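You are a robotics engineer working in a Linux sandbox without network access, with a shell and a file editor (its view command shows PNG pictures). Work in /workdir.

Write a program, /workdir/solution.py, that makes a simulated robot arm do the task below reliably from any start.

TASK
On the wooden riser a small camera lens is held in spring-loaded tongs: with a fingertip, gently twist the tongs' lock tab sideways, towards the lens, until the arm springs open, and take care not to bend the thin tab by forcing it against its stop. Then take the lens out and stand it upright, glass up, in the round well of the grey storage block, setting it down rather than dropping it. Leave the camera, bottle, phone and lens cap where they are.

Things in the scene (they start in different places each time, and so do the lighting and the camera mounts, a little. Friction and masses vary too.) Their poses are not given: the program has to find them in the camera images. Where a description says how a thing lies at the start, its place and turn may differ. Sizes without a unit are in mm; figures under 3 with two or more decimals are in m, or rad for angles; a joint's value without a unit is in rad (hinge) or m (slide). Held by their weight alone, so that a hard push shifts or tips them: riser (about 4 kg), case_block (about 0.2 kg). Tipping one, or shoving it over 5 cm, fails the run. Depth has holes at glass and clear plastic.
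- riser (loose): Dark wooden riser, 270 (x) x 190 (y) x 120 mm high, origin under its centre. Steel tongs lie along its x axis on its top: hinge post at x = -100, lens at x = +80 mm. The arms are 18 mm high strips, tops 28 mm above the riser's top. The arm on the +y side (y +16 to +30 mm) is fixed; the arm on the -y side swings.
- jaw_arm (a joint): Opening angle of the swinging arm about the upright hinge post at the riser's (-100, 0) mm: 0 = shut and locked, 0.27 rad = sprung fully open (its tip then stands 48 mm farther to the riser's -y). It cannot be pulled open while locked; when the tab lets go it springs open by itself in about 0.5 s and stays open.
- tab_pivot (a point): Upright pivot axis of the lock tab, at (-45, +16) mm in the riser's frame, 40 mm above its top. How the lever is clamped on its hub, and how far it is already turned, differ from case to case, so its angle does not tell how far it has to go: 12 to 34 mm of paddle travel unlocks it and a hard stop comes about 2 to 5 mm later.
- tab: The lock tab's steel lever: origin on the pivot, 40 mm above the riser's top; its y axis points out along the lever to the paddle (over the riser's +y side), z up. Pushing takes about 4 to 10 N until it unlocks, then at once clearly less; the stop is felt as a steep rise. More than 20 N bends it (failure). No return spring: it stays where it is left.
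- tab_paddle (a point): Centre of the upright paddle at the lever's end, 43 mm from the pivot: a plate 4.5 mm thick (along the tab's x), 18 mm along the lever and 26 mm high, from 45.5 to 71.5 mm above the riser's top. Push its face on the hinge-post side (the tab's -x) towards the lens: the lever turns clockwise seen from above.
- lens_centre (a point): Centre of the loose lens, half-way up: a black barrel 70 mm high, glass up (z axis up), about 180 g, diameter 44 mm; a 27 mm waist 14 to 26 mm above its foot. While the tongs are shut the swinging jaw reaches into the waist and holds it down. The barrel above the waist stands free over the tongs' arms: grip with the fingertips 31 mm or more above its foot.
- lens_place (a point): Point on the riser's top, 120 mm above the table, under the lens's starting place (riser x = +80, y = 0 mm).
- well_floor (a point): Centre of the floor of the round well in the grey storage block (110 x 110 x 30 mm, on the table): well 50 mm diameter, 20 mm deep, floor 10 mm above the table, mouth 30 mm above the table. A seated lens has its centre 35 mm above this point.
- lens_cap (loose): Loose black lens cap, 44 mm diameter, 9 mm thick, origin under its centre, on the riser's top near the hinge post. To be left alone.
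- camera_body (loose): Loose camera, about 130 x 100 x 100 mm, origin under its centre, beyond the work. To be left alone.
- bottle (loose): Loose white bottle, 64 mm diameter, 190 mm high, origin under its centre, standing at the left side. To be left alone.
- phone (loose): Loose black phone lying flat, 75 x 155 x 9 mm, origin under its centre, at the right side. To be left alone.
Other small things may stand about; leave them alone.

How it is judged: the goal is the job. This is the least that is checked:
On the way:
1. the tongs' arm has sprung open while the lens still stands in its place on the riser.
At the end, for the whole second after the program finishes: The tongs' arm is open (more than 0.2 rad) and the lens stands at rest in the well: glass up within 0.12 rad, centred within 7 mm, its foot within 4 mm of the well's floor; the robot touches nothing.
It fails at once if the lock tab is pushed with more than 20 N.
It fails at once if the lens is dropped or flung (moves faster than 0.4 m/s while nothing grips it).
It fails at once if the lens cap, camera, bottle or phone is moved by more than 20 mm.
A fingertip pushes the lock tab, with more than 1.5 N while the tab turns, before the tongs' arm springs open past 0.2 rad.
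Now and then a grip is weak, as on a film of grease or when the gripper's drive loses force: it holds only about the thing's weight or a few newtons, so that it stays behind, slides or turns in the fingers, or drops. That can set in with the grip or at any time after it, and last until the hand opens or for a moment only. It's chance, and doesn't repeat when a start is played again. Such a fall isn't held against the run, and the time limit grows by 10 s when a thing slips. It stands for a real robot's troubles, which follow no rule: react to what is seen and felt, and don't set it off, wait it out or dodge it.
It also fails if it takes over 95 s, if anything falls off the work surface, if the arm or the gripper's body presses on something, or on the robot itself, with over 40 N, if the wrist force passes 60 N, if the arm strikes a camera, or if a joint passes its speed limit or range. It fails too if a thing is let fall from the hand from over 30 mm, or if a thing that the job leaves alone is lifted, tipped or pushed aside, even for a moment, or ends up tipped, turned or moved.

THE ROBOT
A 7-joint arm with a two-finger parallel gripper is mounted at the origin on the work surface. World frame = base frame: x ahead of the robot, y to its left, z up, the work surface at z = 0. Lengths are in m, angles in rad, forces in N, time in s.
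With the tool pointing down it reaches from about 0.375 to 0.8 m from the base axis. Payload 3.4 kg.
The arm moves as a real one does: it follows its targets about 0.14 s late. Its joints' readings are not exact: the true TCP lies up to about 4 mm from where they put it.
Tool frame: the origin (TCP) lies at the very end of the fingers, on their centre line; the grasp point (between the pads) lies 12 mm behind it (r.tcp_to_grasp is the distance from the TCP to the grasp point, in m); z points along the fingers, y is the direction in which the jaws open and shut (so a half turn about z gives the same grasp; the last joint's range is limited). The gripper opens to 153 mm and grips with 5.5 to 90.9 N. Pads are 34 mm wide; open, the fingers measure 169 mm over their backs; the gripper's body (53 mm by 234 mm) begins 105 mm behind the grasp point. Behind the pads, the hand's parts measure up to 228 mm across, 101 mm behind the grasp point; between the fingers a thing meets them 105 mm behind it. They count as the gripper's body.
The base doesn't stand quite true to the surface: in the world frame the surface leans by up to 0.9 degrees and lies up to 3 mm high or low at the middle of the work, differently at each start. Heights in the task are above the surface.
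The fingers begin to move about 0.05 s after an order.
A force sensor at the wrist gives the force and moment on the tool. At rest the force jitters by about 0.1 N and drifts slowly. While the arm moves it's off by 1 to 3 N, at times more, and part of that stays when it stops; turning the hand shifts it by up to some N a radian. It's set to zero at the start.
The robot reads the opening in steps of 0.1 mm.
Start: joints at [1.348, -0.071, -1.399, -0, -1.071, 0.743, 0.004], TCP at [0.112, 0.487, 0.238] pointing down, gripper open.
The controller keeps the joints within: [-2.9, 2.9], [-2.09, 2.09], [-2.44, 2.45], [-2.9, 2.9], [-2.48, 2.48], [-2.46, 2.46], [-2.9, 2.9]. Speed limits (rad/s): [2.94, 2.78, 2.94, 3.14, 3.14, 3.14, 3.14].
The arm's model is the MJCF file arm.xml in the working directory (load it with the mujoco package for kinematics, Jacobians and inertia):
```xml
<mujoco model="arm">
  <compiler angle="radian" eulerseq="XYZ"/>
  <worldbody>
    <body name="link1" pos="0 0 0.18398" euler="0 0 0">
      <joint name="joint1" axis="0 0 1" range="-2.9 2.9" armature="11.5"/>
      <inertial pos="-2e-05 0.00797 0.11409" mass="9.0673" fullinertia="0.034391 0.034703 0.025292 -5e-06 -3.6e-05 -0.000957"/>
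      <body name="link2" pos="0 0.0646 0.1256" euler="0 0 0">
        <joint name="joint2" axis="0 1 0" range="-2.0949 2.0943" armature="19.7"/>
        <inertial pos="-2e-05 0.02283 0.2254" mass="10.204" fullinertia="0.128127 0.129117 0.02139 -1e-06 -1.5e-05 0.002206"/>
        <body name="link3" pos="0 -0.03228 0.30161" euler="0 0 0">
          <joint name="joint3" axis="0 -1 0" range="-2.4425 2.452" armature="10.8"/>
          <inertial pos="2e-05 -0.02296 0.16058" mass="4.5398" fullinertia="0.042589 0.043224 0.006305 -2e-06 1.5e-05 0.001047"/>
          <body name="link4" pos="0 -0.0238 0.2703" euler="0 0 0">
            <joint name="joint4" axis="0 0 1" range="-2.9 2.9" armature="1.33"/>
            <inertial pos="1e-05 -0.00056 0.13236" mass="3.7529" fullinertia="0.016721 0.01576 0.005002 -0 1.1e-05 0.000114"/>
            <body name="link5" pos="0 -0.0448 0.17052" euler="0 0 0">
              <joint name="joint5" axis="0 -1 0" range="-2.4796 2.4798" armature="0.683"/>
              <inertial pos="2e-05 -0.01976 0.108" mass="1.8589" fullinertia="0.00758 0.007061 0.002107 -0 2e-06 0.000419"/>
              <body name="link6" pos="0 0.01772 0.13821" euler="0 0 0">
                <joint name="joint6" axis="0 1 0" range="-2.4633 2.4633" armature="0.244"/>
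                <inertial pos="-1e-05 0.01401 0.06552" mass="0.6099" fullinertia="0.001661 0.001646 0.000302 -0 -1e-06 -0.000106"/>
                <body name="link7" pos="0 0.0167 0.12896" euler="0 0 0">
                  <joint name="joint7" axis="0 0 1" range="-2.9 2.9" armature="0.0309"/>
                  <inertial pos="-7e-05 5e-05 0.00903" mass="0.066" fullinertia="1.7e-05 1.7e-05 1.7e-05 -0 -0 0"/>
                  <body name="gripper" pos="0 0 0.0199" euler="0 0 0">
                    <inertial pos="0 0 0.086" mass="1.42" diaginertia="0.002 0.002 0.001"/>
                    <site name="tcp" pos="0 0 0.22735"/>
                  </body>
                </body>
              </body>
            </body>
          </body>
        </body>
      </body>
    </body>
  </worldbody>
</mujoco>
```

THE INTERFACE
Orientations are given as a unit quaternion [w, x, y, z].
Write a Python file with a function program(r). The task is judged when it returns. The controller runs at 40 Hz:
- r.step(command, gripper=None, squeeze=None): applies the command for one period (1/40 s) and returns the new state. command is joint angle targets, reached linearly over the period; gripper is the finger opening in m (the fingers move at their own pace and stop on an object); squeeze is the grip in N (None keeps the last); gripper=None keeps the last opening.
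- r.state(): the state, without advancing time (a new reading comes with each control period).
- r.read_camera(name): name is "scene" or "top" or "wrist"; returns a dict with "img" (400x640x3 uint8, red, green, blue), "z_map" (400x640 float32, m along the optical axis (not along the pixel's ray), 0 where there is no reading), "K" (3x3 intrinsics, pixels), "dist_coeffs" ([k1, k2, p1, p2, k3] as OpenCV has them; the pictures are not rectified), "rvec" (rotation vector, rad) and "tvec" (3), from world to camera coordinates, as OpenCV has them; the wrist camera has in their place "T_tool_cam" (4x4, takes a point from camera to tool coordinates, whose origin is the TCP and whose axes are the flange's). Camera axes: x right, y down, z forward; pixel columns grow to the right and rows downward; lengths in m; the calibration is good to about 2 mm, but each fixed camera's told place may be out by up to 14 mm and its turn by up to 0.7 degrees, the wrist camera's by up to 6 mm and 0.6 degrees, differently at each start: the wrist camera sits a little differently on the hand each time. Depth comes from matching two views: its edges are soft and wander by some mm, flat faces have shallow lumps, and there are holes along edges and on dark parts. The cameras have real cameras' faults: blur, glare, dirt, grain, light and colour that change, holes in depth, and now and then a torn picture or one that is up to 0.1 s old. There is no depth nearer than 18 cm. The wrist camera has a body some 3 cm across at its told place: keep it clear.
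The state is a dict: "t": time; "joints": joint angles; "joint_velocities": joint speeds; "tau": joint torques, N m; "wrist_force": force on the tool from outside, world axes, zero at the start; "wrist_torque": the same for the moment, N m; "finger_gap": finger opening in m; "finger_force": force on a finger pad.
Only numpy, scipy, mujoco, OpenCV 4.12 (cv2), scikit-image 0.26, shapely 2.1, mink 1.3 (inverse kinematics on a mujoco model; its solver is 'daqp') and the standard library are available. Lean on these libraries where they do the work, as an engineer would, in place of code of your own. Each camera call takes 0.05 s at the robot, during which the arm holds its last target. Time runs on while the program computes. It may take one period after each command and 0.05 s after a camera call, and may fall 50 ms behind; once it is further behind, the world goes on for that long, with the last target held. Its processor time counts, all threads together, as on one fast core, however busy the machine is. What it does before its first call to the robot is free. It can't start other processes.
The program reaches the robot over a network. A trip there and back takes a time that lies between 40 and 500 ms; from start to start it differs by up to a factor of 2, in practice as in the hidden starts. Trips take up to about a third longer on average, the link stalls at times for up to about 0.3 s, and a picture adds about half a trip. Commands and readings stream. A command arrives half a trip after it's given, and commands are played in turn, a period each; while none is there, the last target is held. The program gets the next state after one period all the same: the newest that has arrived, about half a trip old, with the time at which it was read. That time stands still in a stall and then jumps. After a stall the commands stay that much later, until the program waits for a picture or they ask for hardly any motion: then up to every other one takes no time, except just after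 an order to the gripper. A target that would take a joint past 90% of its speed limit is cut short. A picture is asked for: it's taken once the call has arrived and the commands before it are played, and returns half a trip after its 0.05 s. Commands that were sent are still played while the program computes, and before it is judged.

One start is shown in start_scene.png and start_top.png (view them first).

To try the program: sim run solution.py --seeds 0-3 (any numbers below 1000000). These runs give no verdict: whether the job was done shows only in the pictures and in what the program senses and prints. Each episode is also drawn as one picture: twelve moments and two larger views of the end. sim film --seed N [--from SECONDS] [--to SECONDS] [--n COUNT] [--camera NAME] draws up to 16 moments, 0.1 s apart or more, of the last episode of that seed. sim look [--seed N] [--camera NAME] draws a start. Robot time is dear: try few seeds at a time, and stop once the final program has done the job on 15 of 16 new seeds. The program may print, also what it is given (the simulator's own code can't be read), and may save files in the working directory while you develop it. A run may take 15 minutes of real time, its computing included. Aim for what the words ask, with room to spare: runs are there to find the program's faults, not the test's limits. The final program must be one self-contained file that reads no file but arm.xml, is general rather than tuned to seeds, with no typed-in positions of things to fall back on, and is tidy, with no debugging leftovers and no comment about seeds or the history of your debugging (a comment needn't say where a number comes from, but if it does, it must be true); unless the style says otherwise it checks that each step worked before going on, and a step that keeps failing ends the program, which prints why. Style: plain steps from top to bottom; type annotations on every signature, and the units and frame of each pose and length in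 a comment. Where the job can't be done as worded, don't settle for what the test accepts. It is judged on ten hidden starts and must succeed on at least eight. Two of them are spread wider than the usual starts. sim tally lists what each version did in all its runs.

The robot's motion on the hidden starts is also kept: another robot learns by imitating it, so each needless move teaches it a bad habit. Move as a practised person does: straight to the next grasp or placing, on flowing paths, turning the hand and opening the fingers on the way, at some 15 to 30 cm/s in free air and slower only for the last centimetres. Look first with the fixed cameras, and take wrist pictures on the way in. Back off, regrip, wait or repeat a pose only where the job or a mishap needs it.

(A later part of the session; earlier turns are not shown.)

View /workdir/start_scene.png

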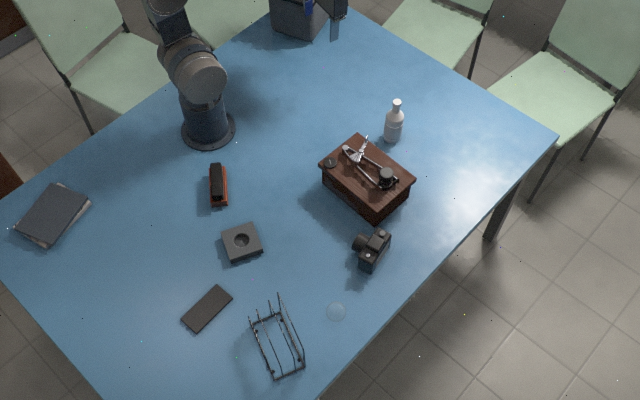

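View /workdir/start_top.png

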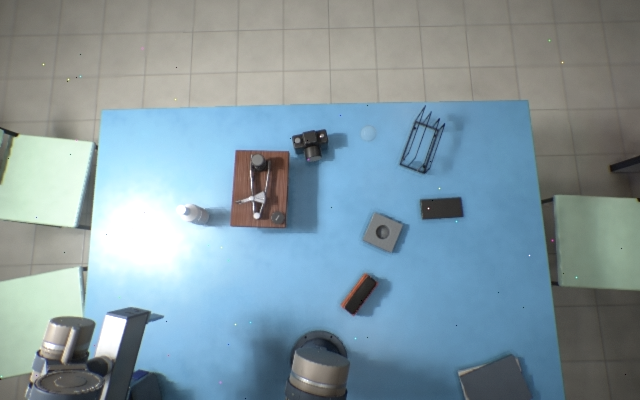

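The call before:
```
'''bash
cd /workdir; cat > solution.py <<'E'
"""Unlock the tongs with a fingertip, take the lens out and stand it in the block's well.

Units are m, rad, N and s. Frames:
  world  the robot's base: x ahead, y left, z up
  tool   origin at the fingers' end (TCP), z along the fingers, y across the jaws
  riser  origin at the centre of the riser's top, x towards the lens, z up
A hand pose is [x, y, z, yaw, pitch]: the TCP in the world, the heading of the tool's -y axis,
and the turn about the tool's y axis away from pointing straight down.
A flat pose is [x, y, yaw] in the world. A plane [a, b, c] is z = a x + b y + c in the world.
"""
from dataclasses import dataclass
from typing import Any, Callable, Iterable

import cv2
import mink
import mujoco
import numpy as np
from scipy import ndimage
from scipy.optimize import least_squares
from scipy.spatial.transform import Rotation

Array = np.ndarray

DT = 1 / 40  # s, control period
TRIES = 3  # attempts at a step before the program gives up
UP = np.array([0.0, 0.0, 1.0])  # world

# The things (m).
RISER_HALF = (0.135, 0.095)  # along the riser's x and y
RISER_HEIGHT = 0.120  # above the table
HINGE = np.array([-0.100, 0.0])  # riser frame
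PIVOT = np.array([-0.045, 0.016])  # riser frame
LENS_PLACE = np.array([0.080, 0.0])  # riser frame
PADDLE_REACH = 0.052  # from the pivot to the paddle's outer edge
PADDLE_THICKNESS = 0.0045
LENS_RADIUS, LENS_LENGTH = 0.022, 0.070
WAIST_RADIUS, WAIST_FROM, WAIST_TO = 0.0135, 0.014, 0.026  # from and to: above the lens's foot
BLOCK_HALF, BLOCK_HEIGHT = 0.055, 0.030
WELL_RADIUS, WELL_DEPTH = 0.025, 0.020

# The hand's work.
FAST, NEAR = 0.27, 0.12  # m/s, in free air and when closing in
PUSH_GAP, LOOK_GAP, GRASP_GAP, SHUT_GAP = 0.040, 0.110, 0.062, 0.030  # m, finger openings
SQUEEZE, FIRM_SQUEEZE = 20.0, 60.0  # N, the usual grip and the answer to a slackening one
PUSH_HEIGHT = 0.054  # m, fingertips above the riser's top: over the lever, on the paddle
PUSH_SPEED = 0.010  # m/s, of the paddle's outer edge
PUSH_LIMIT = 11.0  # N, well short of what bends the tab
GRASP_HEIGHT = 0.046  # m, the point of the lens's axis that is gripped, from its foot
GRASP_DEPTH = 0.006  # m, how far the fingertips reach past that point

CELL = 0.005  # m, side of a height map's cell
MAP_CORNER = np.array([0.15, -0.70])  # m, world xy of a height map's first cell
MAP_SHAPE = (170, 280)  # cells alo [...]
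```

View /workdir/m.png

```text
1.6653345369377348e-16
[ 0.535 -0.16   0.   ] [0.575  0.2    1.0472] [-0.0006 -0.0008 -0.0032] 0.5467436060000002
[ 0.55    0.155  -0.5236] [ 0.565  -0.09    1.0472] [ 0.0039 -0.0018  0.0004] 0.641139017
[ 0.52   -0.085   0.3491] [0.52   0.23   1.3963] [ 0.0018  0.0034 -0.0017] 0.5805610570000002
[ 0.545   0.13   -0.6109] [ 0.575  -0.21    0.1745] [ 0.003  -0.0023 -0.0018] 0.569213274
[ 0.53    0.29   -0.1745] [ 0.665  -0.23    1.3963] [-0.0002 -0.0024 -0.0049] 0.5832427010000005
[ 0.485   0.295  -0.2618] [ 0.565  -0.215   1.0472] [-0.0016 -0.0007  0.0046] 0.5816074239999995
[ 0.545  -0.275  -0.4363] [0.61   0.21   1.0472] [-0.0049 -0.0023  0.0005] 0.5955913279999994
[ 0.545  -0.245  -0.5236] [0.405  0.29   0.3491] [-0.0002  0.0007 -0.0021] 0.5863512540000002
data/p2_1799214716.670.pkl
[ 0.5334  0.1329 -0.6321] 1.5722667776583852 0.3846238340000001
[ 0.5342  0.1308 -0.6257] 0.012024595448171027 [[0.0811 0.0017 0.0002]] [-0.0058 -0.0352  0.9994] [-0.0021  0.0134  0.1224]
None
Lens(foot=array([-0.0173,  0.0011,  0.0395]), axis=array([ 0.3849, -0.0187, -0.9228]))
[ 0.5634 -0.2071  0.1745] None
data/p2_1799214717.296.pkl
[ 0.5401  0.1564 -0.5103] 2.0736979322138964 0.39101061700000095
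[ 0.542   0.1546 -0.5001] 0.009449367308114437 [[0.0812 0.0011 0.0002]] [-0.0209 -0.0219  0.9995] [0.0128 0.0106 0.1107]
Lens(foot=array([-0.013 ,  0.0006,  0.0405]), axis=array([ 0.2072, -0.0043, -0.9783]))
Lens(foot=array([-0.0183,  0.0002,  0.0408]), axis=array([ 0.3743, -0.006 , -0.9273]))
[ 0.5551 -0.0886  1.0472] None
data/p2_1799214728.983.pkl
[ 0.5307 -0.1086  0.3097] 1.6669160391379558 0.3781747519999996
[ 0.5316 -0.109   0.3196] 0.26355625516749337 [[0.0827 0.0012 0.    ]] [-0.0003 -0.0141  0.9999] [-0.0063 -0.0042  0.1224]
Lens(foot=array([-0.0145, -0.0005,  0.0295]), axis=array([ 0.2618,  0.0061, -0.9651]))
Lens(foot=array([ 0.0549,  0.0014, -0.0107]), axis=array([-0.9998, -0.0105, -0.0196]))
[0.5307 0.2064 1.3963] Face(pose=array([0.5312, 0.208 , 1.4558]), plane=array([-0.0071,  0.0008,  0.0331]))
data/p1_1799214500.130.pkl
[ 0.5402  0.1564 -0.5098] 2.0686192141645923 0.4434564289999994
[ 0.5414  0.1553 -0.4971] 0.00949595022119526 [[0.0818 0.0014 0.    ]] [-0.0284 -0.0298  0.9992] [0.0131 0.0114 0.1105]
[ 0.5552 -0.0886  1.0472] Face(pose=array([ 0.5566, -0.096 ,  1.0222]), plane=array([0.0152, 0.0062, 0.0193]))
data/p1_1799214500.258.pkl
[ 0.533   0.1332 -0.6352] 1.5592200203836675 0.3846775109999996
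[ 0.5336  0.1311 -0.6234] 0.011203274589232454 [[0.0817 0.001  0.0002]] [-0.0031 -0.0196  0.9998] [-0.0025  0.0134  0.1224]
[ 0.563  -0.2068  0.1745] Face(pose=array([ 0.5697, -0.2105,  0.278 ]), plane=array([-0.0001,  0.0117,  0.0319]))
data/p1_1799214501.353.pkl
[ 0.5304 -0.1086  0.3118] 1.6446650529239295 0.36688760299999856
[ 0.5311 -0.1082  0.3097] 0.0018967442707601978 [[ 0.0818  0.0012 -0.0001]] [ 0.0174 -0.0004  0.9998] [-0.0056 -0.0044  0.1223]
[0.5304 0.2064 1.3963] Face(pose=array([0.5312, 0.2083, 1.4619]), plane=array([-0.0053, -0.0001,  0.0322]))
[0.5, 0, 0.2, 0, 0] True [ 0.0037 -0.0894 -1.5015  0.     -1.0045  0.725  -1.5671] 3.4045668604685503e-06 0.010409455000001344
[0.7, -0.3, 0.05, -0.5, 0] True [-0.4024  0.7943 -0.789   0.     -0.6889  0.8693 -1.4732] 3.789144278371577e-05 0.008678908000000263
[0.5, 0.2, 0.05, 0, 0.78] True [ 0.8307  0.7109 -1.1169 -0.5246 -0.9283  0.9699 -0.7599] 6.731187523337629e-06 0.008302635000003278
[0.5, 0.2, 0.05, -1.57, 0.78] True [ 0.2315  1.0651 -0.5748  0.2094 -0.8256  1.4317  0.2993] 1.1975149646559179e-05 0.007812227000002281
[0.5, 0.2, 0.05, -1.57, -0.78] True [ 1.0464 -0.3298 -2.3625 -0.9035 -1.3473 -0.4612  1.5634] 5.680916272306874e-05 0.007809148999999849
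[0.38, 0.2, 0.05, 0, 0] True [ 0.4888 -0.218  -1.9067  0.     -1.0287  0.4241 -1.082 ] 1.9393075936812276e-06 0.007507874999998165
[0.75, 0, 0.16, 0, 0] True [ 0.0025  0.7231 -0.6755  0.     -0.746   0.997  -1.5683] 3.131571797708404e-05 0.007911740000000833
```

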